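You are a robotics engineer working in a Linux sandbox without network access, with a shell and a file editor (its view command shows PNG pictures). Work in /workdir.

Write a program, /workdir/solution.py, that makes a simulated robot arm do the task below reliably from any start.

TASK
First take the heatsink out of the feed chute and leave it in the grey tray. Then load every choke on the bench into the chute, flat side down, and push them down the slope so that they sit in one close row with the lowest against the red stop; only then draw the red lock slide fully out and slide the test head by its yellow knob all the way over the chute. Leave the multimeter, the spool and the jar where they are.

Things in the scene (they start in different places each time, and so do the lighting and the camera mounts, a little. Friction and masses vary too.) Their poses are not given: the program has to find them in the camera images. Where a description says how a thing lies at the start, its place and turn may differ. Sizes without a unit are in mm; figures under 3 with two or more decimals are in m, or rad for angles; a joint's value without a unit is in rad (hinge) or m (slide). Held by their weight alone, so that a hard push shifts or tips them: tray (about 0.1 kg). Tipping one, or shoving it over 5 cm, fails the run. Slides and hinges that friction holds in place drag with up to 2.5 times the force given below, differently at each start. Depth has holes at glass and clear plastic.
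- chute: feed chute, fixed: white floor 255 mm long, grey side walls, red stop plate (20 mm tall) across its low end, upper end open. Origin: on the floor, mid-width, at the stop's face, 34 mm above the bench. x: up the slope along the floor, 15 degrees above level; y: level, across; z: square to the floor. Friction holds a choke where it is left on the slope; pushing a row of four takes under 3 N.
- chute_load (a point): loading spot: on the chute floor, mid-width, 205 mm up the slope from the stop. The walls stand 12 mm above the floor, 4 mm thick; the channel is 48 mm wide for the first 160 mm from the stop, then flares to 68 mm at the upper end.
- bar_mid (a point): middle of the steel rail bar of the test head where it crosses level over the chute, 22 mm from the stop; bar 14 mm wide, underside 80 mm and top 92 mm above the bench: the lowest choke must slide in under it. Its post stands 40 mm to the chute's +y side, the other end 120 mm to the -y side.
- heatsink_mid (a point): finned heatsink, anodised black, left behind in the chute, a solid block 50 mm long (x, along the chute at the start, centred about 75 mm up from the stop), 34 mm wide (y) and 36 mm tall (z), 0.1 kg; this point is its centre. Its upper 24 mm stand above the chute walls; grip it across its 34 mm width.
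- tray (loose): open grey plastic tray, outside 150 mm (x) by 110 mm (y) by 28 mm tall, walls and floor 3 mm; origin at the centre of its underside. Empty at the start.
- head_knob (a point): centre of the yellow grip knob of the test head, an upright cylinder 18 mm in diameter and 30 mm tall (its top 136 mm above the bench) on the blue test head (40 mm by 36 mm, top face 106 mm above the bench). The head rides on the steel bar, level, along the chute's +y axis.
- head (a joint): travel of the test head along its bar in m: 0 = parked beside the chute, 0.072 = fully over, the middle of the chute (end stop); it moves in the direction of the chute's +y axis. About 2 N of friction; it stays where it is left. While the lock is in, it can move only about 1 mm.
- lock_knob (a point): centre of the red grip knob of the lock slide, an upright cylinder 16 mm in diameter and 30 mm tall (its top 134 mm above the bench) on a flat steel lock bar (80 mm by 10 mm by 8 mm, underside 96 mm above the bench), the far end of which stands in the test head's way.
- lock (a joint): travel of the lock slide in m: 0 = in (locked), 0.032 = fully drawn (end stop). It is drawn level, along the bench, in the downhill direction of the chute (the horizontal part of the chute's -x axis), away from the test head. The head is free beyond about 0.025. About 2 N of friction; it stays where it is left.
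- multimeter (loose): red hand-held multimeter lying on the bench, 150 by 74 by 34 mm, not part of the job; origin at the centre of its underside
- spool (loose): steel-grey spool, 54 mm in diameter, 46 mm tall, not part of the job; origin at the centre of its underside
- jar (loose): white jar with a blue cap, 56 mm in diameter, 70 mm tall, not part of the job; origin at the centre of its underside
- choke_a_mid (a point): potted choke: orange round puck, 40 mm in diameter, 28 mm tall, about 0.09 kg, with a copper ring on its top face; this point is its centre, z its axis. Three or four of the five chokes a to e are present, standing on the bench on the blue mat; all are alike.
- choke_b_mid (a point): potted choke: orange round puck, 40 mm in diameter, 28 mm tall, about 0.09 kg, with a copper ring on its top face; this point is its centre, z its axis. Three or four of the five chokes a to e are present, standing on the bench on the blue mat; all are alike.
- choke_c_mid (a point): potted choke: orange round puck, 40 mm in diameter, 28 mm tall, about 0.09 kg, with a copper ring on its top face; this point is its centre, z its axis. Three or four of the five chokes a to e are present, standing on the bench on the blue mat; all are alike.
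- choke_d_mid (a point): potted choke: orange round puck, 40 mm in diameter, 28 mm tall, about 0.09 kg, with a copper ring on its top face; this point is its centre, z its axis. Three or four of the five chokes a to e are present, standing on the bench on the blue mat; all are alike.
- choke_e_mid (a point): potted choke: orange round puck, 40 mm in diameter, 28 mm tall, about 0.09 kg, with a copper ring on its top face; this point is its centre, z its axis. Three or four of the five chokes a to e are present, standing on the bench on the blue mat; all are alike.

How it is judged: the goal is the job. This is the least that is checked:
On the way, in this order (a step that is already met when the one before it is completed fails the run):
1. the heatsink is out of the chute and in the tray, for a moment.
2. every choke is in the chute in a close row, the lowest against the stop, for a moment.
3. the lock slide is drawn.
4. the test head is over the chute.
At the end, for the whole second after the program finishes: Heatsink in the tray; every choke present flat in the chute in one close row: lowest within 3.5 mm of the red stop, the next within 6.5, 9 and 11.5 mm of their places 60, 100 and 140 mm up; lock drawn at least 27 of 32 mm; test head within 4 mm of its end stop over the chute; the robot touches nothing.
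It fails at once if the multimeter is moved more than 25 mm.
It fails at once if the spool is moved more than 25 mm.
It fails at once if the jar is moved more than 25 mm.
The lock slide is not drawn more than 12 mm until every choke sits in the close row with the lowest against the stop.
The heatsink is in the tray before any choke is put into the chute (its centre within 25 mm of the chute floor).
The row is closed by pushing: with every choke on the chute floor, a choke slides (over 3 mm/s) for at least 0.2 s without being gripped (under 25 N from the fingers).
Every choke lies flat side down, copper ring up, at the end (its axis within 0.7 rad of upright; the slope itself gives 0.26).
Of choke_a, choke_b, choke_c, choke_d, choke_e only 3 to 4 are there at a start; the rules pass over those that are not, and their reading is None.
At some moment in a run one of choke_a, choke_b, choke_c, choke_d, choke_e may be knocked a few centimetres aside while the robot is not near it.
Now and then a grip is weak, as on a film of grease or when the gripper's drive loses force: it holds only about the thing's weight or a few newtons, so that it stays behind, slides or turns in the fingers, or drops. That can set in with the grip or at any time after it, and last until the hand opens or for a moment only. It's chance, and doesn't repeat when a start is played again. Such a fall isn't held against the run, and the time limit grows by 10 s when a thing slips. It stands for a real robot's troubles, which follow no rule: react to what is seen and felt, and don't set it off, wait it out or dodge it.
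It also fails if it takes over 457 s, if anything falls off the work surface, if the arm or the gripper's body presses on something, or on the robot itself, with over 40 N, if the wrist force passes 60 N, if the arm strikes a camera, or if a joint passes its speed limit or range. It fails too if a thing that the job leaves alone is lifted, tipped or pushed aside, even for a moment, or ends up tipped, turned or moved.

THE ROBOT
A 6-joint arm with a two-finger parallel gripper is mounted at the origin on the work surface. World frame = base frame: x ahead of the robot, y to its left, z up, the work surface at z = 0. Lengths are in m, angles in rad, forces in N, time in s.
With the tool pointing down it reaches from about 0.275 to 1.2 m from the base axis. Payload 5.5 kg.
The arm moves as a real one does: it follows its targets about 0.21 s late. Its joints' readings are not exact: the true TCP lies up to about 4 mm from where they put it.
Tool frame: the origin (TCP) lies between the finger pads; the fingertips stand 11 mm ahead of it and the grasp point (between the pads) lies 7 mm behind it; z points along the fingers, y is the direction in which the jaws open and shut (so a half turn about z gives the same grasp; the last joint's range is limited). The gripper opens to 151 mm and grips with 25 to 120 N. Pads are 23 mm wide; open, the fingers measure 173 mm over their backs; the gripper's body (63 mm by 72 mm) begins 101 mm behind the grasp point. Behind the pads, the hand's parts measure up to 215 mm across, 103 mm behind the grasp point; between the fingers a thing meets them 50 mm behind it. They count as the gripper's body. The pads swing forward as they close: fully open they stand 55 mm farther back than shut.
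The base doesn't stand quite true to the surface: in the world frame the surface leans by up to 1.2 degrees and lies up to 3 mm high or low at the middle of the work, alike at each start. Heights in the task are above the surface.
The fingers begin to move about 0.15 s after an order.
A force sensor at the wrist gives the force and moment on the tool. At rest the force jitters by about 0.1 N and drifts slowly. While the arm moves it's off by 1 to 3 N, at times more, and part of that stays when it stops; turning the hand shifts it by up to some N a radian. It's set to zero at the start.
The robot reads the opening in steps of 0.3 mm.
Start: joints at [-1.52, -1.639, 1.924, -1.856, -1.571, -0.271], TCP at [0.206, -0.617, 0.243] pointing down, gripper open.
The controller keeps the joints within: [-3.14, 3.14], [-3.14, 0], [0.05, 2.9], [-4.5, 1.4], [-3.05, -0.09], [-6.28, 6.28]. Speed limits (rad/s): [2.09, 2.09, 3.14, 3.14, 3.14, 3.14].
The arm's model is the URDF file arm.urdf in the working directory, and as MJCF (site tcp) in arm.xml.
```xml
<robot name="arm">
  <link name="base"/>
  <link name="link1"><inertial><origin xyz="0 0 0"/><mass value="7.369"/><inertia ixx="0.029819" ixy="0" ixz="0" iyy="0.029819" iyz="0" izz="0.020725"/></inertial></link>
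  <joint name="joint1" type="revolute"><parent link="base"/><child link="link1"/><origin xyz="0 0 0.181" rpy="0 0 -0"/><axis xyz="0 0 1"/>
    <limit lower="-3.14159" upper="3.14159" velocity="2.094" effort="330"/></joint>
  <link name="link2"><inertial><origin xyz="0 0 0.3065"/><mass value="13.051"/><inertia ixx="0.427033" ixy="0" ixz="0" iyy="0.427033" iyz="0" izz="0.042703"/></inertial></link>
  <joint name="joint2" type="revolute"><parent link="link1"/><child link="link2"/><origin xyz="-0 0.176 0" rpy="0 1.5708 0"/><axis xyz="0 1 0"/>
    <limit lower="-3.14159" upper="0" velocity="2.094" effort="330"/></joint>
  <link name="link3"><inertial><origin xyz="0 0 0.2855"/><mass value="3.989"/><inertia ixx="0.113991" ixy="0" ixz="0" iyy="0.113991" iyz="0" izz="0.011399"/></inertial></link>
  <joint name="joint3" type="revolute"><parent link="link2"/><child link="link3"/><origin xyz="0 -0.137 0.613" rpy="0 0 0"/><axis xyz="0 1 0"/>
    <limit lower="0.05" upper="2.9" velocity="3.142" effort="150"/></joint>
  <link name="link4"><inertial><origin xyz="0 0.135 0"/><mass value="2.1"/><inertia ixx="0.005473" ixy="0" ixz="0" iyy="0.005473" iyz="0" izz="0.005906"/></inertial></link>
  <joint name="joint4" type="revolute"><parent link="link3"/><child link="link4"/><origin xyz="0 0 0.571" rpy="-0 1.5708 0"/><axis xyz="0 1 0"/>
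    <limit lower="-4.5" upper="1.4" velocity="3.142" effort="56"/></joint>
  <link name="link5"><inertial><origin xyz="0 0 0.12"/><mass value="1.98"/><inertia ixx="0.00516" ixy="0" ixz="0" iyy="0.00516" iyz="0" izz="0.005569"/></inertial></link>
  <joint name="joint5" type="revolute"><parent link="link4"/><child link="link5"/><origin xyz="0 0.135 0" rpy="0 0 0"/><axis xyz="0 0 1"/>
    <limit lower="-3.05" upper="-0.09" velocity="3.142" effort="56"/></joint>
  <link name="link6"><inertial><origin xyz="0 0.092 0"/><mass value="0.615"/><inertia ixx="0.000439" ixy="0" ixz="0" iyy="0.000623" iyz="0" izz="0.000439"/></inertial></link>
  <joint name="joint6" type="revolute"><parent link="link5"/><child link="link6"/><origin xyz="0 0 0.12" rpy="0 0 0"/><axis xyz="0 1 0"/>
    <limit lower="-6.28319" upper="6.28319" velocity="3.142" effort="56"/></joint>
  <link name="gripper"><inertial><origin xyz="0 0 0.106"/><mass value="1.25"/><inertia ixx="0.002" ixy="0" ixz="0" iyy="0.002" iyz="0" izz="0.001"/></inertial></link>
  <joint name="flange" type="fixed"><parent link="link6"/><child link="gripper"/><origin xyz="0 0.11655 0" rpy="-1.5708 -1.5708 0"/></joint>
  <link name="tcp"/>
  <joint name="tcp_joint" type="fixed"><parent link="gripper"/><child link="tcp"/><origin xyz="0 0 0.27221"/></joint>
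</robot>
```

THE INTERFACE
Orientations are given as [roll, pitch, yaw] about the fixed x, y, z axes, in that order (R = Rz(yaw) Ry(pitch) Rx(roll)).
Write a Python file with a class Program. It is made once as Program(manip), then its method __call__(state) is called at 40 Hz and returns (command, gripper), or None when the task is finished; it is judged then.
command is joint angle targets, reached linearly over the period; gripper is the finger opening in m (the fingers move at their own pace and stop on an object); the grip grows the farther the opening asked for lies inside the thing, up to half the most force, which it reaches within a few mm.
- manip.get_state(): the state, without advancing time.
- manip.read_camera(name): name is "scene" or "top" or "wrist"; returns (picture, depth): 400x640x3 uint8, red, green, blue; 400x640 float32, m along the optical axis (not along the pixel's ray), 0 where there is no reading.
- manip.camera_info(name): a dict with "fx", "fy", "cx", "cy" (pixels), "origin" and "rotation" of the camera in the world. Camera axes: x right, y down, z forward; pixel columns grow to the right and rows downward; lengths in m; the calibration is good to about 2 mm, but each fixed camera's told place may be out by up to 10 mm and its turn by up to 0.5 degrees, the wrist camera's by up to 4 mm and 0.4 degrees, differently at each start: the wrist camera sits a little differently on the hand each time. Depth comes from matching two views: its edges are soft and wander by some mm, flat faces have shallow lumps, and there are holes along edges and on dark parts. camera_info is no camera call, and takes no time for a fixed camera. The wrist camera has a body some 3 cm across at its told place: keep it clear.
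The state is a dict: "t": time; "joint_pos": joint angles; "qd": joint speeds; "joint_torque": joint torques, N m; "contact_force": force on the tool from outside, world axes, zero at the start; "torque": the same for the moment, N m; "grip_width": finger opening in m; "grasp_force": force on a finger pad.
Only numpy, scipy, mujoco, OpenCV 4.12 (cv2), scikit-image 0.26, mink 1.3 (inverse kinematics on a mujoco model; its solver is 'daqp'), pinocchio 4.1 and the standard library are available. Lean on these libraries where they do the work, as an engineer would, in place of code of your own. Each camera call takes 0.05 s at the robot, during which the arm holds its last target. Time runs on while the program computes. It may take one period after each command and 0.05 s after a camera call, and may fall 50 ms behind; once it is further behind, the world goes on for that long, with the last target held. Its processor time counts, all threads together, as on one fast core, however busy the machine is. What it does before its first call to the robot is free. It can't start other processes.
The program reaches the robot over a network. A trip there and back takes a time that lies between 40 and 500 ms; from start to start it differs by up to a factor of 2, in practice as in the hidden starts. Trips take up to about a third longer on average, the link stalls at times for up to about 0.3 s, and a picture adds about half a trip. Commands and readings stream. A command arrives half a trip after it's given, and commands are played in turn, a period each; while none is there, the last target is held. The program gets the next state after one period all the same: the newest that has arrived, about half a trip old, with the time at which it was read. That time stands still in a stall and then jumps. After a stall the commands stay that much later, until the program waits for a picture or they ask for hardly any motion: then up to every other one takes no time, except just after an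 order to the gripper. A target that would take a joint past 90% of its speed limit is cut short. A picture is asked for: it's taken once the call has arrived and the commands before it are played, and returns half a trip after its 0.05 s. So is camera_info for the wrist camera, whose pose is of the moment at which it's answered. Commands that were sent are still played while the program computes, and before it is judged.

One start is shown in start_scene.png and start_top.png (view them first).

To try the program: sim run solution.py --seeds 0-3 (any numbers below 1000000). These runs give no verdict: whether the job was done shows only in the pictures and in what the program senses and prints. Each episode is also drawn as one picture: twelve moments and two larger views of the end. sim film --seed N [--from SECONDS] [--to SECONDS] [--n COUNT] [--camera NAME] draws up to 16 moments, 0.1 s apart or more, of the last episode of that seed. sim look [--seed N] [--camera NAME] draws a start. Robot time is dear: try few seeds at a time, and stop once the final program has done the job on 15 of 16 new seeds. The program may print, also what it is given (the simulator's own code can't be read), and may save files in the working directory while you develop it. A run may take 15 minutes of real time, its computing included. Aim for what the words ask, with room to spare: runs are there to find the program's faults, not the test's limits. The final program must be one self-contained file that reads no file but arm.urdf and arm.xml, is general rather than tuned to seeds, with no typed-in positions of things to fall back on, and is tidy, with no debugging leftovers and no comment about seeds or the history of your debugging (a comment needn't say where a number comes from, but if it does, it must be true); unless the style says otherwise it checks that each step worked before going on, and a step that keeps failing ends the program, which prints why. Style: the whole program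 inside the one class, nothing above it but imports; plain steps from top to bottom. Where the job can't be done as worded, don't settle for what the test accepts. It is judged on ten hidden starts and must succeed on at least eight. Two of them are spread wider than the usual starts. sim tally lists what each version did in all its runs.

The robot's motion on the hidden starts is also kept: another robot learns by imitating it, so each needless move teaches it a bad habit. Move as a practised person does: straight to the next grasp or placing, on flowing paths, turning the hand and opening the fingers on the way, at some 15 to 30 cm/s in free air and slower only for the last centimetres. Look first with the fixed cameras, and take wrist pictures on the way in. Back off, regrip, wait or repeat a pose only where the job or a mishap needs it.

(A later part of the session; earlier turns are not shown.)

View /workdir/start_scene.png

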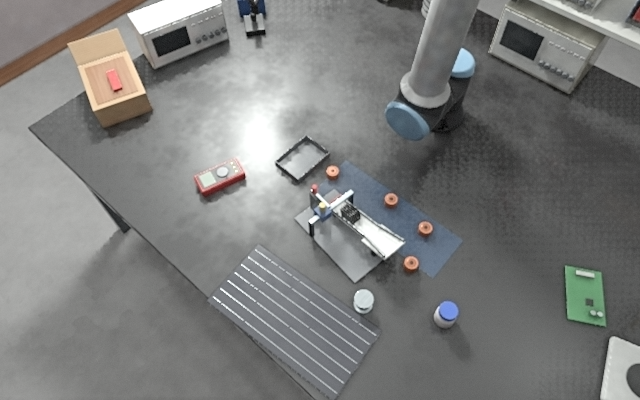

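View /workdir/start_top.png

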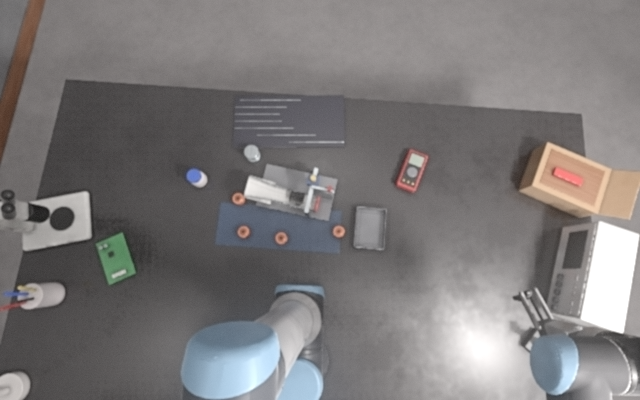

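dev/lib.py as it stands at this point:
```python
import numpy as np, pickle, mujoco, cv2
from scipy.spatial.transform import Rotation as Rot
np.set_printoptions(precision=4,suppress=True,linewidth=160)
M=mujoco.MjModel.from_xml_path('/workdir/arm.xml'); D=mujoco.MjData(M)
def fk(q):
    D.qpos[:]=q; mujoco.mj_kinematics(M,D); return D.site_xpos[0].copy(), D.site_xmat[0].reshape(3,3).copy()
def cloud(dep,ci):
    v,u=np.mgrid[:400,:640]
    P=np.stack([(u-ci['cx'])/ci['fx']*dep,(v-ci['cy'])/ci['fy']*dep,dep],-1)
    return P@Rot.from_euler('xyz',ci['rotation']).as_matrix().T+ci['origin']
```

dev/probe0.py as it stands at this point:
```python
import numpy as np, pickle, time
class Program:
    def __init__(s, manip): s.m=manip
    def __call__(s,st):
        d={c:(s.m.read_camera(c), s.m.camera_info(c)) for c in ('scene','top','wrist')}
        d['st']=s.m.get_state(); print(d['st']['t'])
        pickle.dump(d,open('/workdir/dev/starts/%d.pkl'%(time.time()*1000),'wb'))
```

```bash
cd /workdir; cat > solution.py <<'E'
from collections import deque
from types import SimpleNamespace

import cv2
import mink
import mujoco
import numpy as np
from scipy import ndimage
from scipy.optimize import least_squares
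from scipy.spatial import cKDTree
from scipy.spatial.transform import Rotation


class Program:
    """Clears the chute, loads the chokes, closes the row and brings the test head over.

    All places are in the fixture frame: origin on the bench under the stop's face,
    X level and uphill, Y across the chute, Z up. A hand pose is [X, Y, Z, yaw, lean]:
    at yaw 0 the jaws shut along Y and the wrist camera is on the downhill side, and
    a positive lean tips the hand towards its camera. Things' poses are 4x4 matrices.
    The steps are generators that yield one command per period.
    """

    class Stop(Exception):
        """A step keeps failing."""

    PERIOD = 0.025
    FAST, NEAR, SLOW, CREEP, TURN = 0.26, 0.12, 0.05, 0.0025, 1.1
    TRIES = 5
    SLOPE = np.radians(15)
    WALL = 0.012
    RADIUS, HEIGHT = 0.020, 0.028
    HEATSINK = np.array([0.050, 0.034, 0.036])
    FIRST_PLACE, LAST_PLACE, PITCH = 0.085, 0.228, 0.044
    WIDE, SQUEEZE, GAP = 0.151, 0.008, 0.0015

    # Boxes in mm as x, y and z ranges.
    LEVEL_PARTS = [
        (-58, 220, -122, 45, 0, 8),       # base plate
        (15, 29, -120, 45, 80, 92),       # rail bar
        (15, 29, -122, -112, 0, 92),      # posts
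        (15, 29, 35, 45, 0, 92),
        (2, 42, -90, -54, 78, 106),       # test head
        (-52, 28, -53, -43, 96, 104),     # lock bar
        (-52, -21, -58, -38, 0, 96)]      # its pillar
    SLOPING_PARTS = [
        (0, 160, -28, 28, -4, 0),         # floor
        (160, 255, -40, 40, -4, 0),
        (-6, 0, -28, 28, -4, 20)]         # stop
    LOCK_KNOB = SimpleNamespace(name="lock slide", top=(-0.042, -0.048, 0.134), radius=0.008,
                                way=np.array([-1.0, 0, 0]), stroke=0.032)
    HEAD_KNOB = SimpleNamespace(name="test head", top=(0.022, -0.072, 0.136), radius=0.009,
                                way=np.array([0, 1.0, 0]), stroke=0.072)

    def __init__(self, manip):
        cv2.setNumThreads(1)
        self.manip = manip
        self.arm = mink.Configuration(mujoco.MjModel.from_xml_path("arm.xml"))
        self.sensed = mink.Configuration(self.arm.model)
        self.reach_task = mink.FrameTask("tcp", "site", 1.0, 1.0)
        self.weights = np.hanning(19)[1:-1] / np.hanning(19).sum()
        self.chute = self.matrix([0, 0, 0.034], Rotation.from_euler("y", -self.SLOPE))
        self.opening = self.WIDE
        self.held = None
        self.steps = self.job()

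    def __call__(self, state):
        self.state = state
        try:
            return next(self.steps, None)
        except self.Stop as reason:
            print("Stopped:", reason)
            return None

    # ------------------------------------------------------------------ the job

    def job(self):
        self.survey_bench()
        yield from self.clear_heatsink()
        yield from self.load_chokes()
        yield from self.slide(self.LOCK_KNOB, then=self.HEAD_KNOB)
        yield from self.slide(self.HEAD_KNOB)
        print("Done: heatsink in the tray, %d chokes in a row, test head over." % self.count)

    def survey_bench(self):
        """Finds the fixture, the tray, the chokes and the obstacles with the fixed cameras."""
        shots = {name: self.manip.read_camera(name) for name in ("top", "scene")}
        self.lens = {name: self.manip.camera_info(name) for name in ("top", "scene", "wrist")}
        self.state = self.manip.get_state()
        joints = np.array(self.state["joint_pos"])
        self.arm.update(joints)
        self.recent = deque([joints] * len(self.weights), len(self.weights))
        told = {name: self.matrix(lens["origin"], Rotation.from_euler("xyz", lens["rotation"]))
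                for name, lens in self.lens.items()}
        self.mount = np.linalg.inv(self.tcp()) @ told["wrist"]

        # Each fixed camera is placed by its own sight of the fixture.
        self.placed, views = {}, []
        for name, shot in shots.items():
            points = self.view(name, shot, told[name]).points
            points = points[self.in_work_area(points)]
            self.frame = self.find_fixture(points)
            self.placed[name] = np.linalg.inv(self.frame) @ told[name]
            views.append(self.view(name, shot, self.placed[name]))
        points = np.vstack([view.points for view in views])
        points = points[self.in_work_area(self.apply(self.frame, points))]
        self.tray = self.find_tray(points)

        self.loose, self.row = [], []
        self.note_chokes(self.merge(*[self.find_chokes(view) for view in views]))
        self.count = len(self.loose)
        if not 3 <= self.count <= 4:
            raise self.Stop("%d chokes seen on the bench, not three or four" % self.count)

        self.bench = self.thin(points[abs(points[:, 2]) < 0.004], 0.03)
        points = self.thin(points[(points[:, 2] > 0.012) & (points[:, 2] < 0.2)], 0.004)
        points = self.dense(points, 0.008, 5)
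        for choke in self.loose:
            points = points[self.choke_gap(self.local(choke, points)) > 0.008]
        x, y, z = self.local(self.chute, points).T
        self.fixed = points[~((x > 0.04) & (x < 0.13) & (abs(y) < 0.03) & (z > 0.008))]

        hand = np.linalg.inv(self.frame) @ self.tcp()
        self.pose = np.r_[hand[:3, 3], np.arctan2(-hand[1, 0], -hand[0, 0]), 0]

    def clear_heatsink(self):
        """Takes the heatsink from wherever it lies to the tray."""
        yield from self.move((np.array([0.085, 0, 0.19, 0, 0]), self.FAST))
        view = yield from self.look(calibrate=True)
        view = self.refit_fixture(view, range(6))
        heatsink = self.find_heatsink(view, self.apply(self.chute, [0.075, 0, 0.018]), 0.05)
        for _ in range(self.TRIES):
            if heatsink is None:
                raise self.Stop("the heatsink is not to be seen")
            if self.in_tray(heatsink):
                return
            grasp, width = self.plan_heatsink_grasp(heatsink, view)
            if (yield from self.pick(grasp, width, width + 0.022)):
                self.held.hang = 0.03
                if (yield from self.put_in_tray(self.local_pose(grasp, heatsink))):
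                    return
            print("The heatsink slipped; looking for it.")
            heatsink, view = yield from self.search_heatsink()
        raise self.Stop("the heatsink keeps slipping")

    def put_in_tray(self, in_hand):
        middle = self.tray[:3, 3] + [0, 0, 0.003]
        lean = self.level_lean(in_hand)
        goal = self.set_down_pose(in_hand, self.heatsink_extent, middle, self.pose[3], lean)
        if not (yield from self.travel(goal + [0, 0, 0.05, 0, 0], lift=self.up(0.03))):
            return False
        view = yield from self.look()
        in_hand = self.held_heatsink(view, in_hand)
        if in_hand is None:
            return False
        lean = self.level_lean(in_hand)
        goal = self.set_down_pose(in_hand, self.heatsink_extent, middle, self.pose[3], lean)
        return (yield from self.set_down(goal, goal + self.up(0.012)))

    def search_heatsink(self):
        """Looks for a lost heatsink, first from above, then from close by."""
        place = self.pose[:3].copy()
        yield from self.let_go()
        yield from self.travel(np.r_[place[:2], 0.22, 0, 0], opening=0.11)
        view = yield from self.look()
        heatsink = self.find_heatsink(view, place, 0.35)
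        for name in ("scene", "top"):
            if heatsink is None:
                heatsink = self.find_heatsink(self.fixed_view(name), place, 0.5)
        if heatsink is not None and not self.in_tray(heatsink):
            yield from self.travel(np.r_[heatsink[:3, 3] + [0.02, 0, 0.1], 0, 0])
            view = yield from self.look()
            heatsink = self.find_heatsink(view, heatsink[:3, 3], 0.06)
        return heatsink, view

    def load_chokes(self):
        """Sets the chokes down in the chute a little apart, then pushes them together."""
        for _ in range(self.count + 4 * self.TRIES):
            if len(self.loose) + len(self.row) != self.count:
                yield from self.search_chokes()
            if self.loose and self.next_place() + self.PITCH * (len(self.loose) - 1) > self.LAST_PLACE:
                yield from self.push_row(self.FIRST_PLACE + self.PITCH * (len(self.row) - 1))
            elif self.loose:
                yield from self.fetch_choke()
            elif (yield from self.push_row(None)):
                return
        raise self.Stop("the chokes could not be brought into a close row")

    def next_place(self):
        return max([self.FIRST_PLACE] + [self.local(self.chute, choke[:3, 3])[0] + self.PITCH
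                                         for choke in self.row])

    def fetch_choke(self):
        """Moves one loose choke: into the chute, or, if it has toppled, nearer to upright."""
        plans = [self.plan_choke_grasp(choke) for choke in self.loose]
        plan = min(plans, key=lambda plan: plan.cost - 10 * self.over_chute(plan.choke)
                   + 3 * np.linalg.norm(plan.grasp[:2] - self.pose[:2]))
        for _ in range(3):
            hover = self.back(plan.grasp, 0.07)
            yield from self.travel(hover, opening=plan.opening)
            view = yield from self.look()
            seen = self.find_chokes(view)
            choke = self.nearest([c for c in seen if not self.seated(c)], plan.choke[:3, 3], 0.09)
            self.loose = [c for c in self.loose if c is not plan.choke]
            if choke is None:
                return
            self.note_chokes([choke] + seen)
            plan = self.plan_choke_grasp(choke, view)
            change = abs(self.back(plan.grasp, 0.07) - hover)
            if max(change[:2]) < 0.025 and change[3] < 0.8 and change[4] < 0.3:
                break
        if plan.room < 0:
            raise self.Stop("a choke lies where the fingers cannot get round it")

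        self.loose = [c for c in self.loose if c is not plan.choke]
        in_hand = self.local_pose(plan.grasp, plan.choke)
        done = yield from self.pick(plan.grasp, 2 * self.RADIUS, plan.opening)
        if done and abs(self.turn_in_hand(in_hand)) < 0.45:
            done = yield from self.put_in_chute(in_hand)
        elif done:
            done = yield from self.put_on_bench(in_hand)
        if not done:
            print("A choke slipped; looking for it.")
            yield from self.let_go()

    def put_in_chute(self, in_hand):
        hover = self.back(self.chute_pose(in_hand), 0.04)
        if not (yield from self.travel(hover, lift=self.back(self.pose, 0.02) - self.pose)):
            return False
        view = self.refit_fixture((yield from self.look()), (1, 2))
        in_hand, others = self.held_choke(view)
        if in_hand is None:
            return False
        self.note_chokes(others)
        if (abs(self.turn_in_hand(in_hand)) > 0.55 or self.next_place() > self.LAST_PLACE
                or any(self.over_chute(choke) for choke in self.loose)):
            return (yield from self.put_on_bench(in_hand))
        goal = self.chute_pose(in_hand)
        if not (yield from self.set_down(goal, goal + np.r_[0.022 * self.chute[:3, 2], 0, 0])):
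            return False
        self.row.append(self.chute @ self.matrix([self.next_place(), 0, self.HEIGHT / 2]))
        return True

    def chute_pose(self, in_hand):
        """The hand pose that sets the held choke on the next place, fingertips above the walls."""
        lean = np.clip(self.SLOPE - self.turn_in_hand(in_hand), -0.1, self.SLOPE + 0.05)
        axis = self.hand(np.r_[0, 0, 0, 0, lean])[:3, :3] @ in_hand[:3, 2]
        spare = self.choke_extent(np.c_[axis, axis, axis], self.chute[:3, 0]) - self.RADIUS
        place = self.apply(self.chute, [self.next_place() + spare, 0, 0])
        return self.set_down_pose(in_hand, self.choke_extent, place, 0, lean,
                                  self.chute[:3, 2], self.WALL)

    def put_on_bench(self, in_hand):
        """Sets the held choke on a free spot, turned as far towards upright as the hand allows."""
        def best_lean(in_hand):
            turn = self.turn_in_hand(in_hand)
            rest = 0 if abs(turn) < 1.05 else np.sign(turn) * np.pi / 2
            return np.clip(rest - turn, -0.85, 0.85)

        spot, yaw = self.free_spot()
        goal = self.set_down_pose(in_hand, self.choke_extent, spot, yaw, best_lean(in_hand))
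        if not (yield from self.travel(goal + self.up(0.04),
                                       lift=self.back(self.pose, 0.02) - self.pose)):
            return False
        view = yield from self.look()
        seen, _ = self.held_choke(view)
        if seen is None:
            return False
        if seen[:3, 2] @ in_hand[:3, 2] < 0:
            seen = seen @ np.diag([1.0, -1, -1, 1])
        near = view.points[np.linalg.norm(view.points - spot, axis=1) < 0.12]
        spot[2] = np.median(near[near[:, 2] < 0.008, 2])
        goal = self.set_down_pose(seen, self.choke_extent, spot, yaw, best_lean(seen))
        if not (yield from self.set_down(goal, goal + self.up(0.012))):
            return False
        self.loose.append(self.hand(goal) @ seen)
        return True

    def search_chokes(self):
        """Accounts for every choke, from above and with the fixed cameras."""
        known = self.row + self.loose
        for place in (self.pose[:2], [0.15, 0.1], self.tray[:2, 3]):
            yield from self.travel(np.r_[place, 0.22, 0, 0], opening=0.11)
            seen = self.find_chokes((yield from self.look()))
            for name in ("scene", "top"):
                if len(seen) < self.count:
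                    seen = self.merge(seen, self.find_chokes(self.fixed_view(name)))
            if len(seen) < self.count:
                seen = self.merge(seen, [c for c in known if self.seated(c)])
            if len(seen) == self.count:
                self.loose, self.row = [], []
                self.note_chokes(seen)
                return
        raise self.Stop("%d chokes found where there were %d" % (len(seen), self.count))

    def push_row(self, place):
        """Pushes the uppermost choke down to a place, or, given None, the row up to the stop."""
        def pusher(middle, height):
            tips = self.apply(self.chute, [middle + self.RADIUS + 0.0115, 0, height])
            return self.back(np.r_[tips, 0, self.SLOPE], self.tip(0))

        def uppermost():
            return max(self.local(self.chute, choke[:3, 3])[0] for choke in self.row)

        top = uppermost()
        ready = pusher(top + 0.008, self.HEIGHT + 0.008)
        if np.linalg.norm(self.pose[:3] - ready[:3]) < 0.06:
            yield from self.move((pusher(top - 0.02, self.HEIGHT + 0.008), self.NEAR))
            self.opening = 0.0
            yield from self.move((ready, self.SLOW))
        else:
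            yield from self.travel(ready, opening=0.0)
        yield from self.wait(lambda: self.state["grip_width"] < 0.02, 2)
        view = self.refit_fixture((yield from self.look()), (1, 2))
        seen = self.find_chokes(view)
        self.note_chokes(seen)
        if (abs(uppermost() - top) > 0.02 or any(self.over_chute(c) for c in self.loose)
                or place is None and len(self.row) != self.count):
            return False
        if self.nearest(seen, self.apply(self.chute, [top, 0, 0.014]), 0.025) is None:
            self.row = [c for c in self.row if self.local(self.chute, c[:3, 3])[0] < top - 0.02]
            return False

        top, closed = uppermost(), self.RADIUS * (2 * len(self.row) - 1)
        end = closed + 0.003 if place is None else place
        rest = self.force_along_chute()
        free = yield from self.move((pusher(top + 0.006, 0.007), self.NEAR),
                                    (pusher(top - 0.002, 0.007), self.SLOW / 2),
                                    (pusher(min(end + 0.006, top - 0.002), 0.007), self.SLOW * 1.4),
                                    (pusher(min(end, top - 0.002), 0.007), self.SLOW / 3),
                                    until=lambda: self.force_along_chute() - rest > 15)
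        if free and place is None:
            yield from self.move((pusher(closed - 0.004, 0.007), self.CREEP),
                                 until=lambda: self.force_along_chute() - rest > 7)
        yield from self.move((self.pose + np.r_[0.004 * self.chute[:3, 0], 0, 0], self.SLOW))
        yield from self.move((self.back(self.pose, 0.035), self.NEAR))
        seen = self.find_chokes((yield from self.look()))
        self.row = [self.chute @ self.matrix([self.RADIUS * (2 * i + 1) + end - closed, 0, 0.014])
                    for i in range(len(self.row))]
        self.note_chokes(seen)
        places = sorted(self.local(self.chute, c[:3, 3])[0] for c in seen if self.seated(c))
        return (len(self.row) == self.count and not self.loose and len(places) >= 2
                and abs(places[-1] - closed) < 0.004)

    def force_along_chute(self):
        return np.asarray(self.state["contact_force"]) @ (self.frame @ self.chute)[:3, 0]

    def slide(self, knob, then=None):
        """Moves a slide by its knob to its end stop; checks it from where the next step begins."""
        def hover(top):
            return np.r_[np.add(top, [0.01, 0, 0.025]), 0, 0]

        opening = 2 * knob.radius + 0.02
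        if then is not None:
            yield from self.travel(hover(knob.top), opening=opening)
            self.last_view = yield from self.look()
        start = top = self.find_knob(self.last_view, knob)
        for _ in range(self.TRIES):
            left = knob.stroke - (top - start) @ knob.way
            grasp = self.back(np.r_[top - [0, 0, 0.02], 0, 0], self.tip(2 * knob.radius))
            if np.linalg.norm(self.pose[:2] - top[:2]) > 0.02:
                yield from self.travel(hover(top), opening=opening)
            if (yield from self.pick(grasp, 2 * knob.radius, opening, squeeze=0.003)):
                yield from self.move((grasp + np.r_[(left - 0.003) * knob.way, 0, 0], self.SLOW * 1.4),
                                     (grasp + np.r_[left * knob.way, 0, 0], self.SLOW / 4))
                yield from self.wait(lambda: self.lag() < 0.003, 1)
            yield from self.release(opening)
            end = start + knob.stroke * knob.way
            yield from self.travel(hover(then.top if then else end), lift=self.up(0.025),
                                   opening=opening + 0.004)
            self.last_view = yield from self.look()
            top = self.find_knob(self.last_view, knob)
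            if (top - start) @ knob.way > knob.stroke - 0.0025:
                return
            print("The %s stopped short; taking it again." % knob.name)
        raise self.Stop("the %s does not reach its end stop" % knob.name)

    # ------------------------------------------------------------------ gripping

    def pick(self, grasp, width, opening, squeeze=SQUEEZE):
        """Goes in along the fingers and grips; tells whether a thing of that width is held."""
        self.opening = opening
        above = np.linalg.norm(self.pose[:3] - grasp[:3])
        legs = [(self.back(grasp, min(0.04, 0.7 * above)), self.NEAR * 1.3),
                (self.back(grasp, 0.014), self.NEAR), (grasp, self.SLOW)]
        yield from self.move(*legs)
        yield from self.wait(lambda: self.lag() < 0.008, 1)
        self.opening = width - squeeze
        yield from self.wait(lambda: self.state["grasp_force"] > 15
                             or self.state["grip_width"] < self.opening + 0.001, 1.3)
        self.held = SimpleNamespace(width=width, hang=0.02, least=width - 0.75 * squeeze)
        return self.holding() and self.state["grip_width"] < width + 0.01

    def holding(self):
        return self.held is not None and self.state["grip_width"] > self.held.least

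    def set_down(self, goal, above):
        """Lowers the held thing and lets go; tells whether it was held all the way."""
        yield from self.move((above, self.NEAR * 0.7), (goal, self.SLOW * 0.8))
        yield from self.wait(lambda: self.lag() < 0.008, 1)
        kept = self.holding()
        yield from self.release(self.held.width + 0.016)
        return kept

    def release(self, opening):
        before = self.state["grip_width"]
        self.opening, self.held = opening, None
        yield from self.wait(lambda: self.state["grip_width"] > min(before + 0.002, opening - 0.002), 1.5)

    def let_go(self):
        if self.held is not None:
            yield from self.release(self.held.width + 0.016)

    def set_down_pose(self, in_hand, extent, place, yaw, lean, normal=(0, 0, 1), rim=0.0):
        """The hand pose that holds a thing just above a place, the fingertips clear of a rim."""
        normal = np.asarray(normal, float)
        turn = self.hand(np.r_[0, 0, 0, yaw, lean])[:3, :3]
        height = extent(turn @ in_hand[:3, :3], normal) + self.GAP
        position = place + height * normal - turn @ in_hand[:3, 3]
        tips = position + self.tip(self.held.width) * turn[:, 2]
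        lowest = (tips - place) @ normal - 0.0115 * abs(turn[:, 0] @ normal)
        return np.r_[position + max(0, rim + 0.0025 - lowest) * normal, yaw, lean]

    def choke_extent(self, turn, direction):
        along = min(abs(turn[:, 2] @ direction), 1)
        return along * self.HEIGHT / 2 + np.sqrt(1 - along ** 2) * self.RADIUS

    def heatsink_extent(self, turn, direction):
        return abs(direction @ turn) @ self.HEATSINK / 2

    @staticmethod
    def turn_in_hand(in_hand):
        """How far a held thing's z axis leans towards the camera, from pointing at the wrist."""
        return np.arctan2(in_hand[0, 2], -in_hand[2, 2])

    @staticmethod
    def level_lean(in_hand):
        """The lean at which a held block lies flat."""
        axis = in_hand[:3, np.argmax(abs(in_hand[2, :3]))]
        return float(np.clip(np.arctan(axis[0] / axis[2]), -0.45, 0.45))

    @staticmethod
    def tip(opening):
        """How far the fingertips stand ahead of the TCP; they swing on links 80 mm long."""
        return 0.011 - 0.08 + np.sqrt(0.08 ** 2 - (opening / 2) ** 2)

    def plan_heatsink_grasp(self, heatsink, view):
        """An upright grasp across the narrower level side, or the other if that has no room."""
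        upright = np.argmax(abs(heatsink[2, :3]))
        others = self.obstacles(heatsink[:3, 3], view)
        others = others[self.heatsink_gap(self.local(heatsink, others)) > 0.005]
        plans = []
        for side in {0, 1, 2} - {upright}:
            width, jaws = self.HEATSINK[side], heatsink[:3, side]
            yaw = (np.arctan2(jaws[1], jaws[0]) % np.pi) - np.pi / 2
            tips = heatsink[:3, 3] + [0, 0, self.HEATSINK[upright] / 2 - 0.015]
            grasp = self.back(np.r_[tips, yaw, 0], self.tip(width))
            room = self.room(grasp, width, width + 0.022, others)
            plans.append((width - 10 * min(room, 0), grasp, width))
        return min(plans, key=lambda plan: plan[0])[1:]

    def plan_choke_grasp(self, choke, view=None):
        """The grasp that has room, needs least turning, and comes nearest to the ring's side."""
        middle, axis = choke[:3, 3], choke[:3, 2]
        others = self.obstacles(middle, view, leave_out=choke)
        others = others[self.choke_gap(self.local(choke, others)) > 0.005]
        yaws = np.radians(np.arange(-180, 180, 15.0))
        leans = [0.0, -0.35, 0.35]
        if axis[2] < 0.985:
            yaws = np.r_[yaws, np.arctan2(axis[1], axis[0]) - np.sign(axis[1]) * np.array([0, np.pi])]
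            leans += [-0.18, 0.18, -np.pi / 4, np.pi / 4]
        options = []
        for yaw in yaws:
            for lean in leans:
                in_hand = self.hand(np.r_[0, 0, 0, yaw, lean])[:3, :3].T @ choke[:3, :3]
                turn, skew = abs(self.turn_in_hand(in_hand)), abs(in_hand[1, 2])
                cost = 0.5 * abs(yaw) + 6 * turn + 12 * skew
                if view is not None:
                    cost += 0.3 * abs(yaw - self.pose[3])
                if skew < 0.5:
                    options.append((cost, yaw, lean, turn))
        best = None
        for cost, yaw, lean, turn in sorted(options):
            if best is not None and cost > best.cost:
                break
            depth = -0.0005 + 0.0045 * min(turn / 0.78, 1)
            grasp = self.back(np.r_[middle, yaw, lean], self.tip(2 * self.RADIUS) - depth)
            for opening, extra in ((0.060, 0), (0.050, 0.5)):
                room = self.room(grasp, 2 * self.RADIUS, opening, others)
                total = cost + extra + 250 * max(0, 0.009 - room) + 40 * (room < 0.001)
                if best is None or total < best.cost:
                    best = SimpleNamespace(choke=choke, grasp=grasp, opening=opening,
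                                           room=room, cost=total)
        return best

    def free_spot(self):
        """The nearest spot of bare bench, and a yaw, at which the hand can lean both ways."""
        spots = self.bench * [1, 1, 0]
        world = self.apply(self.frame, spots)
        spots = spots[(abs(np.hypot(*world[:, :2].T) - 0.54) < 0.13) & (abs(world[:, 1]) < 0.45)]
        spots = spots[cKDTree(self.obstacles()[:, :2]).query(spots[:, :2])[0] > 0.08]
        for spot in spots[np.argsort(np.linalg.norm(spots[:, :2] - self.pose[:2], axis=1))]:
            outward = spot - self.local(self.frame, np.zeros(3))
            across = np.arctan2(outward[1], outward[0]) % np.pi - np.pi / 2
            others = self.obstacles(spot)
            for yaw in across + np.array([0, -0.5, 0.5]):
                if all(self.room(np.r_[spot[:2], 0.02, yaw, lean], 0.04, 0.06, others) > 0.018
                       for lean in (-0.8, 0.8)):
                    return spot, yaw
        raise self.Stop("there is no free spot on the bench to turn a choke on")

    def room(self, pose, width, opening, points):
        """How far the hand, open or shut on that width, stays from the points."""
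        hand = self.hand(pose)
        wrist = self.apply(self.frame @ hand, [0, 0, -0.389])
        if np.hypot(*wrist[:2]) < 0.27:
            return -1.0
        if len(points) < 3:
            return 0.1
        half, tip = 500 * opening, 1000 * self.tip(width)
        inside = self.local(hand, points)
        inside[:, 1] = abs(inside[:, 1])
        gaps = self.box_gap(inside, [
            (-12, 12, 500 * width, half + 11, tip - 45, tip),       # pads
            (-14, 14, 0, half + 20, tip - 62, tip - 40),            # inner links
            (-21, 21, 0, half + 35, -150, tip - 58),                # outer links
            (-36, 36, 0, 45, -280, -105),                           # body
            (0, 112, 0, 25, -260, -190),                            # camera
            (-70, 70, 0, 70, -450, -265)])                          # wrist
        return np.partition(gaps, 2)[2]

    def obstacles(self, near=None, view=None, leave_out=None):
        """Points on all that stands on the bench."""
        angles = np.linspace(0, 2 * np.pi, 20, endpoint=False)
        outline = np.vstack([np.c_[self.RADIUS * np.cos(angles), self.RADIUS * np.sin(angles),
                                   np.full(20, z)] for z in (-0.014, 0, 0.014)])
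        parts = [self.fixed] + [self.apply(choke, outline) for choke in self.loose + self.row
                                if choke is not leave_out]
        if view is not None:
            seen = view.points[view.solid & ~view.hand & (view.points[:, 2] > 0.013)]
            parts.append(self.dense(self.thin(seen, 0.003), 0.006, 6))
            parts[0] = self.fixed[np.linalg.norm(self.fixed - near, axis=1) > 0.04]
        points = np.vstack(parts)
        if near is not None:
            distance = np.linalg.norm(points[:, :2] - near[:2], axis=1)
            points = points[(distance < 0.1) | (distance < 0.3) & (points[:, 2] > 0.04)]
        return points

    # ------------------------------------------------------------------ moving

    def travel(self, goal, lift=None, opening=None):
        """Goes to a pose in one arc over what stands between; False if the load is lost."""
        hang = self.held.hang if self.held else 0.0
        if lift is None:
            lift = self.back(self.pose, 0.022 if self.pose[2] < 0.15 else 0) - self.pose
        start, goal = self.pose + lift, goal.copy()
        shares = np.linspace(0, 1, 25)
        path = start + shares[:, None] * (goal - start)
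        points = self.obstacles()
        distance = np.linalg.norm(path[:, None, :2] - points[:, :2], axis=2)
        tops = np.where(distance < 0.05, points[:, 2], points[:, 2] - 0.045)
        spread = 0.085 if max(abs(start[4]), abs(goal[4])) < 0.5 else 0.16
        needed = np.where(distance < spread, tops, 0).max(axis=1) + hang + 0.022
        needed[1:-1] += 0.006
        path[:, 2] = np.maximum(path[:, 2], needed)

        # The arc is the taut line over the needed heights.
        corners = [0]
        while corners[-1] < len(path) - 1:
            i = corners[-1]
            slopes = (path[i + 1:, 2] - path[i, 2]) / (shares[i + 1:] - shares[i])
            corners.append(i + 1 + np.flatnonzero(slopes > slopes.max() - 1e-6)[-1])
        lost = (lambda: not self.holding()) if self.held else None
        return (yield from self.move((start, self.NEAR), *[(path[i], self.FAST) for i in corners],
                                     until=lost, opening=opening))

    def move(self, *legs, until=None, opening=None):
        """Runs through (pose, speed) legs with rounded corners; False if cut short by until.

        A new opening is ordered once the first leg has brought the fingers clear.
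        """
        times, poses = [0.0], [self.pose]
        for pose, speed in legs:
            change = pose - poses[-1]
            times.append(times[-1] + 1e-6 + max(np.linalg.norm(change[:3]) / speed,
                                                abs(change[3]) / self.TURN,
                                                abs(change[4]) / self.TURN * 2))
            poses.append(pose)
        finished = True
        for time in np.arange(self.PERIOD, times[-1] + self.PERIOD, self.PERIOD):
            if until is not None and until():
                finished = False
                break
            if opening is not None and time > min(times[1] + 0.25, times[-1] - self.PERIOD):
                self.opening = opening
            self.pose = np.array([np.interp(time, times, track) for track in np.transpose(poses)])
            self.reach_task.set_target(mink.SE3.from_matrix(self.frame @ self.hand(self.pose)))
            for _ in range(2):
                speeds = mink.solve_ik(self.arm, [self.reach_task], 1.0, "daqp", 1e-9)
                self.arm.integrate_inplace(speeds, 1.0)
            yield self.command()
        return finished

    def command(self):
        """The next command: a moving average of the joint path, so that it never jerks."""
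        self.recent.append(self.arm.q)
        return self.weights @ np.array(self.recent), self.opening

    def wait(self, condition, seconds):
        """Runs the motion out and holds until the condition is met or the time is up."""
        while np.ptp(np.array(self.recent), axis=0).max() > 1e-9:
            yield self.command()
        for _ in range(int(seconds / self.PERIOD)):
            if condition():
                return
            yield self.command()

    def tcp(self):
        self.sensed.update(np.array(self.state["joint_pos"]))
        return self.sensed.get_transform_frame_to_world("tcp", "site").as_matrix()

    def lag(self):
        target = self.arm.get_transform_frame_to_world("tcp", "site").translation()
        return np.linalg.norm(target - self.tcp()[:3, 3])

    # ------------------------------------------------------------------ seeing

    def look(self, calibrate=False):
        """Takes a wrist picture as the arm comes to rest."""
        yield from self.wait(lambda: self.lag() < 0.003, 2)
        shot = self.manip.read_camera("wrist")
        self.state = self.manip.get_state()
        if calibrate:
            self.calibrate_wrist(self.view("wrist", shot, self.mount).points)
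        hand = np.linalg.inv(self.frame) @ self.tcp()
        view = self.view("wrist", shot, hand @ self.mount)
        x, y, z = self.local(hand, view.points).T
        width = self.state["grip_width"]
        tip = self.tip(width)
        view.hand = (z < tip - 0.035) & (abs(x) < 0.06) & (abs(y) < width / 2 + 0.05)
        view.hand |= (z < tip + 0.012) & (abs(x) < 0.018) & (abs(abs(y) - width / 2 - 0.007) < 0.008)
        return view

    def fixed_view(self, name):
        return self.view(name, self.manip.read_camera(name), self.placed[name])

    def view(self, name, shot, camera):
        """A picture as points, each marked whether it lies on a face and whether it is orange."""
        picture, depth = shot
        lens = self.lens[name]
        rows, columns = np.nonzero(depth)
        z = depth[rows, columns]
        rays = np.c_[(columns - lens["cx"]) / lens["fx"], (rows - lens["cy"]) / lens["fy"], np.ones(len(z))]
        filled = np.where(depth > 0, depth, cv2.medianBlur(depth, 3))
        steps = cv2.morphologyEx(filled, cv2.MORPH_GRADIENT, np.ones((3, 3), np.uint8))
        hsv = cv2.cvtColor(picture, cv2.COLOR_RGB2HSV)
        orange = cv2.inRange(hsv, (4, 50, 60), (18, 255, 255))
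        return SimpleNamespace(
            points=self.apply(camera, rays * z[:, None]), area=(z / lens["fx"]) ** 2,
            solid=steps[rows, columns] < 0.04 * z, orange=orange[rows, columns] > 0,
            brightness=hsv[rows, columns, 2], hand=np.zeros(len(z), bool),
            eye=camera[:3, 3], close=name == "wrist")

    def calibrate_wrist(self, points):
        """Shifts the wrist camera so that the wide-open hand is seen where it is."""
        points = points[(points[:, 2] < -0.04) & (abs(points[:, 0]) < 0.04)]
        shift = np.zeros(3)
        for _ in range(3):
            x, y, z = (points + shift).T
            errors = []
            for side in (-1, 1):
                link = (abs(side * y - 0.06) < 0.015) & (x > 0.013) & (z < -0.105)
                face = np.median(x[link])
                link &= abs(x - face) < 0.002
                pad = (abs(side * y - 0.076) < 0.006) & (abs(z + 0.066) < 0.011) & (abs(x - face + 0.02) < 0.008)
                errors.append([face - 0.0202, np.median(y[pad]), np.median(z[link]) + 0.126])
            shift -= np.mean(errors, axis=0)
        if not np.linalg.norm(shift) < 0.01:
            raise self.Stop("the wrist camera does not show the hand where it should be")
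        self.mount[:3, 3] += shift

    @staticmethod
    def in_work_area(world):
        x, y, z = world.T
        return (np.hypot(x, y) > 0.22) & (x > 0.12) & (x < 1.0) & (abs(y) < 0.65) & (abs(z - 0.08) < 0.12)

    def find_fixture(self, points):
        """Matches the fixture's heights over the bench plane, then fits its surfaces."""
        flat = points[abs(points[:, 2]) < 0.025][::20]
        bench = self.fit(flat, lambda p: p[:, 2], np.eye(4), (2, 3, 4), 0.003)[0]

        def heights(x, y):
            floor = 0.034 + x * np.tan(self.SLOPE)
            top = np.where((x > 0) & (x < 0.246) & (abs(y) < np.where(x > 0.155, 0.04, 0.028)), floor, 0)
            for x0, x1, y0, y1, _, z in np.array(self.LEVEL_PARTS) / 1000:
                top = np.maximum(top, z * ((x > x0) & (x < x1) & (y > y0) & (y < y1)))
            return top, ndimage.binary_dilation(top > 0.01, iterations=3)

        frame = bench @ self.match(self.local(bench, points), heights, 0.008, 34, np.arange(0, 360, 6), 0.12)
        for scale in (0.008, 0.003):
            frame, share = self.fit_fixture(points, frame, range(6), scale, 1200)
        if share < 0.6:
            raise self.Stop("the chute is not to be seen")
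        return frame

    def fit_fixture(self, points, frame, free, scale, most):
        x, y, z = self.local(frame, points).T
        around = (x > -0.1) & (x < 0.3) & (y > -0.16) & (y < 0.09)
        around &= ~((x > 0.035) & (x < 0.11) & (abs(y) < 0.02) & (z > 0.04) & (most > 2000))
        high, low = points[around & (z > 0.03)], points[around & (z < 0.015)]
        chosen = np.vstack([high[::len(high) // most + 1], low[::4 * len(low) // most + 1]])
        return self.fit(chosen, self.fixture_gap, frame, free, scale)

    def refit_fixture(self, view, free):
        """Moves the fixture frame onto the fixture as the wrist camera sees it."""
        points = view.points[view.solid & ~view.hand & ~view.orange]
        change = np.eye(4)
        if len(free) == 6:
            change = self.fit_fixture(points, change, free, 0.005, 1000)[0]
        change, share = self.fit_fixture(points, change, free, 0.0012, 3500)
        if share < 0.5:
            raise self.Stop("the wrist camera does not show the chute")
        self.frame = self.frame @ change
        self.pose = np.r_[self.local(change, self.pose[:3]), self.pose[3:]]
        view.points, view.eye = self.local(change, view.points), self.local(change, view.eye)
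        return view

    def find_tray(self, points):
        def heights(x, y):
            edge = np.maximum(abs(x) - 0.0735, abs(y) - 0.0535)
            return np.where(abs(edge) < 0.004, 0.018, 0.002), edge < 0.012

        tray = self.match(points, heights, 0.004, 27, np.arange(0, 180, 6), 0.02)
        x, y, z = self.local(tray, points).T
        edge = np.maximum(abs(x) - 0.0735, abs(y) - 0.0535)
        if np.percentile(z[abs(edge) < 0.004], 70) < np.median(z[edge < -0.015]) + 0.005:
            raise self.Stop("the tray is not to be seen")
        return tray

    def in_tray(self, thing):
        x, y, z = self.local(self.tray, thing[:3, 3])
        return abs(x) < 0.06 and abs(y) < 0.04 and z < 0.031

    def match(self, points, heights, cell, half, angles, ceiling):
        """The level pose at which a pattern of heights best matches the points."""
        corner = points[:, :2].min(axis=0) - half * cell
        cells = np.round((points[:, :2] - corner) / cell).astype(int)
        shape = cells.max(axis=0) + half + 1
        total, number = np.zeros(shape), np.zeros(shape)
        np.add.at(total, tuple(cells.T), np.clip(points[:, 2], 0, ceiling))
        np.add.at(number, tuple(cells.T), 1)
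        total, number = (cv2.GaussianBlur(a, (3, 3), 0.5) for a in (total, number))
        image = (total / np.maximum(number, 1e-6)).astype(np.float32)
        u, v = np.mgrid[-half:half + 1, -half:half + 1] * cell
        found = []
        for yaw in np.radians(angles):
            pattern, mask = heights(u * np.cos(yaw) + v * np.sin(yaw), v * np.cos(yaw) - u * np.sin(yaw))
            errors = cv2.matchTemplate(image, pattern.astype(np.float32), cv2.TM_SQDIFF,
                                       mask=mask.astype(np.float32))
            error, _, (column, row), _ = cv2.minMaxLoc(errors)
            found.append((error / mask.sum(), row, column, yaw))
        _, row, column, yaw = min(found)
        place = corner + (np.array([row, column]) + half) * cell
        return self.matrix(np.r_[place, 0], Rotation.from_euler("z", yaw))

    def find_heatsink(self, view, near, radius):
        """Fits the block to the largest lump near a place that is neither fixture nor known."""
        points = view.points[~view.hand & ~view.orange & (view.brightness < 150)]
        points = points[(np.linalg.norm(points[:, :2] - near[:2], axis=1) < radius)
                        & (points[:, 2] > 0.016) & (points[:, 2] < 0.15)]
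        points = self.thin(points, 0.002)
        points = points[self.fixture_gap(points) > 0.006]
        in_channel = (abs(points[:, 1]) < 0.024) & (abs(points[:, 0] - 0.13) < 0.095)
        known = np.vstack([self.obstacles(), [[9, 9, 9]]])
        points = points[in_channel | (cKDTree(known).query(points)[0] > 0.009)]
        points = self.dense(points, 0.007, 8)
        if len(points) < 40:
            return None
        sizes = cKDTree(points[:, :2]).query_ball_point(points[:, :2], 0.02, return_length=True)
        points = points[np.linalg.norm(points[:, :2] - points[np.argmax(sizes), :2], axis=1) < 0.045]
        top = np.percentile(points[:, 2], 90)
        upper = points[points[:, 2] > top - 0.016]
        middle, size, angle = cv2.minAreaRect((upper[:, :2] * 1000).astype(np.float32))
        if min(size) < 20:
            return None
        level = Rotation.from_euler("z", angle + 90 * (size[0] < size[1]), degrees=True)
        turns = [level, level * Rotation.from_euler("y", np.pi / 2)]
        if abs(middle[1]) < 24 and 0 < middle[0] < 250:
            turns = [Rotation.from_matrix(self.chute[:3, :3]) * turn for turn in turns]
        fits = []
        for turn in turns:
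            drop = self.heatsink_extent(turn.as_matrix(), np.array([0, 0, 1.0]))
            guess = self.matrix(np.r_[np.divide(middle, 1000), top - drop], turn)
            fits.append(self.fit_heatsink(points, guess, range(6)))
        return max(fits[0], (fits[1][0], fits[1][1] - 0.1), key=lambda fit: fit[1])[0]

    def fit_heatsink(self, points, guess, free):
        """Points down between the fins count for little; points outside the block count in full."""
        def gap(inside):
            gaps = self.heatsink_gap(inside)
            return np.where(gaps > 0, gaps, 0.35 * gaps)

        return self.fit(points[::len(points) // 600 + 1], gap, guess, free, 0.002)

    def held_heatsink(self, view, expected):
        """The heatsink's pose in the hand, or None if it is gone."""
        x, y, z = self.local(self.hand(self.pose), view.points).T
        between = (abs(y) < self.held.width / 2 - 0.002) & (abs(x) < 0.045) & (abs(z - 0.005) < 0.04)
        points = self.dense(np.c_[x, y, z][between], 0.004, 12)
        if not self.holding() or len(points) < 100:
            return None
        level = self.fit_heatsink(points, self.matrix([0, 0, 0]) @ expected, range(6))
        return level[0]

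    def find_chokes(self, view):
        """Fits a puck to each orange patch; its z axis points to the side with the ring."""
        keep = view.orange & ~view.hand & (view.points[:, 2] > 0.011) & (view.points[:, 2] < 0.16)
        if view.close:
            keep &= view.solid
        points, areas = view.points[keep], view.area[keep]
        inside = self.in_work_area(self.apply(self.frame, points))
        points, areas = points[inside], areas[inside]
        chokes = []
        while areas.sum() > 3e-4:
            seeds = points[::len(points) // 300 + 1]
            covered = (np.linalg.norm(seeds[:, None] - points, axis=2) < 0.019) @ areas
            if covered.max() < 3e-4:
                break
            seed = seeds[np.argmax(covered)]
            patch = np.linalg.norm(points - seed, axis=1) < 0.027
            choke, share = self.fit_choke(points[patch], seed, view)
            if share > 0.6 and self.nearest(chokes, choke[:3, 3], 0.024) is None:
                chokes.append(choke)
                patch = self.choke_gap(self.local(choke, points)) < (0.003 if view.close else 0.008)
            patch |= np.linalg.norm(points - seed, axis=1) < 0.012
            points, areas = points[~patch], areas[~patch]
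        return chokes

    def fit_choke(self, points, seed, view):
        points = points[::len(points) // 350 + 1]
        upright = self.matrix(seed - [0, 0, self.HEIGHT / 2])
        if not view.close:
            top = np.percentile(points[:, 2], 75)
            upright[:3, 3] = np.r_[points[points[:, 2] > top - 0.006, :2].mean(axis=0), top - self.HEIGHT / 2]
            return upright, 1.0
        choke, share = self.fit(points, self.choke_gap, upright, range(5), 0.001)
        if share < 0.85:
            for yaw in np.radians([0, 45, 90, 135]):
                lying = self.matrix(seed - [0, 0, self.RADIUS], Rotation.from_euler("yz", [np.pi / 2, yaw]))
                other = self.fit(points, self.choke_gap, lying, range(5), 0.001)
                if other[1] > share + 0.02:
                    choke, share = other

        # The ring has a dark middle. A face that is plain, or seen too obliquely, counts as the base.
        flip = np.diag([1.0, -1, -1, 1])
        if self.local(choke, view.eye)[2] < 0:
            choke = choke @ flip
        nearby = np.flatnonzero(abs(view.points - choke[:3, 3]).max(axis=1) < 0.03)
        x, y, z = self.local(choke, view.points[nearby]).T
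        face, radius = abs(z - self.HEIGHT / 2) < 0.003, np.hypot(x, y)
        middle = view.brightness[nearby[face & (radius < 0.006)]]
        outer = view.brightness[nearby[face & (radius > 0.008) & (radius < 0.018)]]
        if len(middle) > 8 and len(outer) > 20:
            ring = np.percentile(middle, 20) < 0.75 * np.median(outer)
        else:
            ring = choke[2, 2] > 0.7
        return (choke if ring else choke @ flip), share

    def held_choke(self, view):
        """The pose in the hand of the held choke (None if it is gone), and the other chokes."""
        seen = self.find_chokes(view)
        choke = self.nearest(seen, self.pose[:3], 0.028) if self.holding() else None
        if choke is None:
            return None, seen
        return self.local_pose(self.pose, choke), [c for c in seen if c is not choke]

    def note_chokes(self, seen):
        """Puts fresh sightings in the place of the chokes remembered there."""
        chokes = self.merge(seen, self.row + self.loose)
        self.row = [c for c in chokes if self.seated(c)]
        self.loose = [c for c in chokes if not self.seated(c)]

    def merge(self, first, second):
        chokes = []
        for choke in first + second:
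            if self.nearest(chokes, choke[:3, 3], 0.026) is None:
                chokes.append(choke)
        return chokes

    @staticmethod
    def nearest(things, place, within):
        distances = [np.linalg.norm(thing[:3, 3] - place) for thing in things]
        return things[np.argmin(distances)] if things and min(distances) < within else None

    def over_chute(self, choke):
        x, y, z = self.local(self.chute, choke[:3, 3])
        return 0 < x < 0.26 and abs(y) < 0.045 and z > 0

    def seated(self, choke):
        """Whether a choke stands on the chute floor with its ring up."""
        z = self.local(self.chute, choke[:3, 3])[2]
        return self.over_chute(choke) and z < 0.0175 and choke[:3, 2] @ self.chute[:3, 2] > 0.95

    def find_knob(self, view, knob):
        """The middle of a knob's top face, wherever it stands along its stroke."""
        offset = view.points - knob.top
        along = offset @ knob.way
        aside = np.linalg.norm((offset - np.outer(along, knob.way))[:, :2], axis=1)
        keep = (along > -0.014) & (along < knob.stroke + 0.014) & (aside < 0.014) & ~view.hand
        points = view.points[keep & view.solid & (abs(offset[:, 2] + 0.008) < 0.014)]
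        if len(points) < 40:
            raise self.Stop("the knob of the %s is not to be seen" % knob.name)
        face = points[points[:, 2] > np.percentile(points[:, 2], 70) - 0.002]
        guess = self.matrix(np.median(face, axis=0) - [0, 0, 0.015])
        middle = self.fit(points, lambda p: self.cylinder_gap(p, knob.radius, 0.03), guess, range(3), 0.001)[0]
        return self.apply(middle, [0, 0, 0.015])

    # ------------------------------------------------------------------ geometry

    def fit(self, points, gap, pose, free, scale):
        """Moves a shape onto points, along and about those of its own axes that are free.

        Returns its pose and the share of the points that lie on it.
        """
        free, inside = list(free), self.local(pose, points)

        def change(values):
            twist = np.zeros(6)
            twist[free] = values
            return self.matrix(twist[:3] / 1000, Rotation.from_rotvec(twist[3:] / 100))

        def residuals(values):
            return np.r_[gap(self.local(change(values), inside)) / scale, 0.02 * values]

        result = least_squares(residuals, np.zeros(len(free)), loss="cauchy", x_scale=3.0,
                               max_nfev=15, ftol=1e-4)
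        return pose @ change(result.x), np.mean(abs(result.fun[:len(points)]) < 1.5)

    def fixture_gap(self, points):
        """Signed distance to the fixture and the bench."""
        gaps = np.minimum(points[:, 2], self.box_gap(points, self.LEVEL_PARTS))
        for knob in (self.LOCK_KNOB, self.HEAD_KNOB):
            gaps = np.minimum(gaps, self.cylinder_gap(points - knob.top + [0, 0, 0.015], knob.radius, 0.03))
        sloping = self.local(self.chute, points)
        gaps = np.minimum(gaps, self.box_gap(sloping, self.SLOPING_PARTS))
        sloping[:, 1] = abs(sloping[:, 1]) - np.interp(sloping[:, 0], [0.16, 0.255], [0.024, 0.034])
        return np.minimum(gaps, self.box_gap(sloping, [(0, 255, 0, 4, 0, 12)]))

    def heatsink_gap(self, points):
        return self.box_gap(points, [np.outer(self.HEATSINK, [-500, 500]).ravel()])

    def choke_gap(self, points):
        return self.cylinder_gap(points, self.RADIUS, self.HEIGHT)

    @staticmethod
    def cylinder_gap(points, radius, height):
        a, b = np.hypot(points[:, 0], points[:, 1]) - radius, abs(points[:, 2]) - height / 2
        return np.hypot(np.maximum(a, 0), np.maximum(b, 0)) + np.minimum(np.maximum(a, b), 0)

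    @staticmethod
    def box_gap(points, boxes):
        """Signed distance to the nearest of some boxes given in mm."""
        ranges = np.reshape(boxes, (-1, 3, 2, 1)) / 1000
        a, b, c = (np.maximum(ranges[:, i, 0] - points[:, i], points[:, i] - ranges[:, i, 1]) for i in range(3))
        outside = np.sqrt(np.maximum(a, 0) ** 2 + np.maximum(b, 0) ** 2 + np.maximum(c, 0) ** 2)
        return (outside + np.minimum(np.maximum(np.maximum(a, b), c), 0)).min(axis=0)

    @staticmethod
    def thin(points, cell):
        """One point for each cell."""
        keys = np.round(points / cell).astype(np.int64) @ [1 << 40, 1 << 20, 1]
        return points[np.unique(keys, return_index=True)[1]]

    @staticmethod
    def dense(points, radius, number):
        """Without the stray points that trail from edges."""
        return points[cKDTree(points).query_ball_point(points, radius, return_length=True) >= number]

    def hand(self, pose):
        return self.matrix(pose[:3], Rotation.from_euler("ZYX", [np.pi + pose[3], pose[4], np.pi]))

    def back(self, pose, distance):
        """The pose drawn back along the fingers."""
        return pose - np.r_[distance * self.hand(pose)[:3, 2], 0, 0]

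    @staticmethod
    def up(distance):
        return np.array([0, 0, distance, 0, 0])

    def local_pose(self, pose, thing):
        return np.linalg.inv(self.hand(pose)) @ thing

    @staticmethod
    def matrix(position, rotation=None):
        matrix = np.eye(4)
        matrix[:3, 3] = position
        if rotation is not None:
            matrix[:3, :3] = rotation.as_matrix()
        return matrix

    @staticmethod
    def apply(pose, points):
        return np.asarray(points) @ pose[:3, :3].T + pose[:3, 3]

    @staticmethod
    def local(pose, points):
        return (points - pose[:3, 3]) @ pose[:3, :3]
E
cd dev; cat > t1.py <<'E'
import os,sys,glob,time; os.chdir('/workdir'); sys.path[:0]=['/workdir','/workdir/dev']
from lib import *
from solution import Program
class Fake:
    def __init__(s,d): s.d=d
    def read_camera(s,n): return s.d[n][0]
    def camera_info(s,n): return s.d[n][1]
    def get_state(s): return s.d['st']
def drain(g):
    try:
        while True: next(g)
    except StopIteration as e: return e.value
def six(T): return np.round(np.r_[T[:3,3]*1000,Rot.from_matrix(T[:3,:3]).as_euler('xyz',degrees=True)],1)
if __name__=='__main__':
  for f in sorted(glob.glob('dev/starts/*')):
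    d=pickle.load(open(f,'rb')); p=Program(Fake(d)); t=time.process_time(); p.survey_bench()
    print('%.2f'%(time.process_time()-t),six(p.frame),'tray',six(p.tray)[[0,1,5]],len(p.fixed),[six(c)[:3].round().tolist() for c in p.loose])
    m=p.mount.copy(); p.calibrate_wrist(p.view('wrist',d['wrist'][0],p.mount).points)
    t=time.process_time(); pl=[p.plan_choke_grasp(c) for c in p.loose]
    print('     ',((p.mount-m)[:3,3]*1000).round(1),'%.2f'%(time.process_time()-t),[(np.degrees(a.grasp[3:]).round().tolist(),a.opening,round(float(a.room),3)) for a in pl])
E
OMP_NUM_THREADS=1 python t1.py
```

```text
10.31 [ 523.  -181.2    2.     0.9    0.5   69.1] tray [-160.5  104.    90. ] 4992 [[275.0, 111.0, 15.0], [287.0, 192.0, 13.0], [170.0, 170.0, 14.0], [-162.0, -184.0, 22.0]]
      [ 2.7 -1.   0.9] 0.17 [([0.0, 0.0], 0.06, 0.014), ([0.0, 0.0], 0.06, 0.019), ([0.0, 0.0], 0.06, 0.067), ([0.0, 0.0], 0.06, -0.008)]
8.51 [620.7 -59.   -2.9   0.3   0.6  80.8] tray [-167.1  156.7  102. ] 5463 [[433.0, 231.0, 16.0], [66.0, 182.0, 16.0], [172.0, 244.0, 16.0], [-201.0, 23.0, 22.0]]
      [0.3 0.1 1.2] 0.18 [([0.0, 0.0], 0.06, 0.065), ([0.0, 0.0], 0.06, 0.073), ([0.0, 0.0], 0.06, 0.099), ([15.0, 0.0], 0.05, -0.005)]
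Traceback (most recent call last):
  File "/workdir/dev/t1.py", line 16, in <module>
    d=pickle.load(open(f,'rb')); p=Program(Fake(d)); t=time.process_time(); p.survey_bench()
                                                                            ~~~~~~~~~~~~~~^^
  File "/workdir/solution.py", line 113, in survey_bench
    raise self.Stop("%d chokes seen on the bench, not three or four" % self.count)
solution.Program.Stop: 5 chokes seen on the bench, not three or four
```

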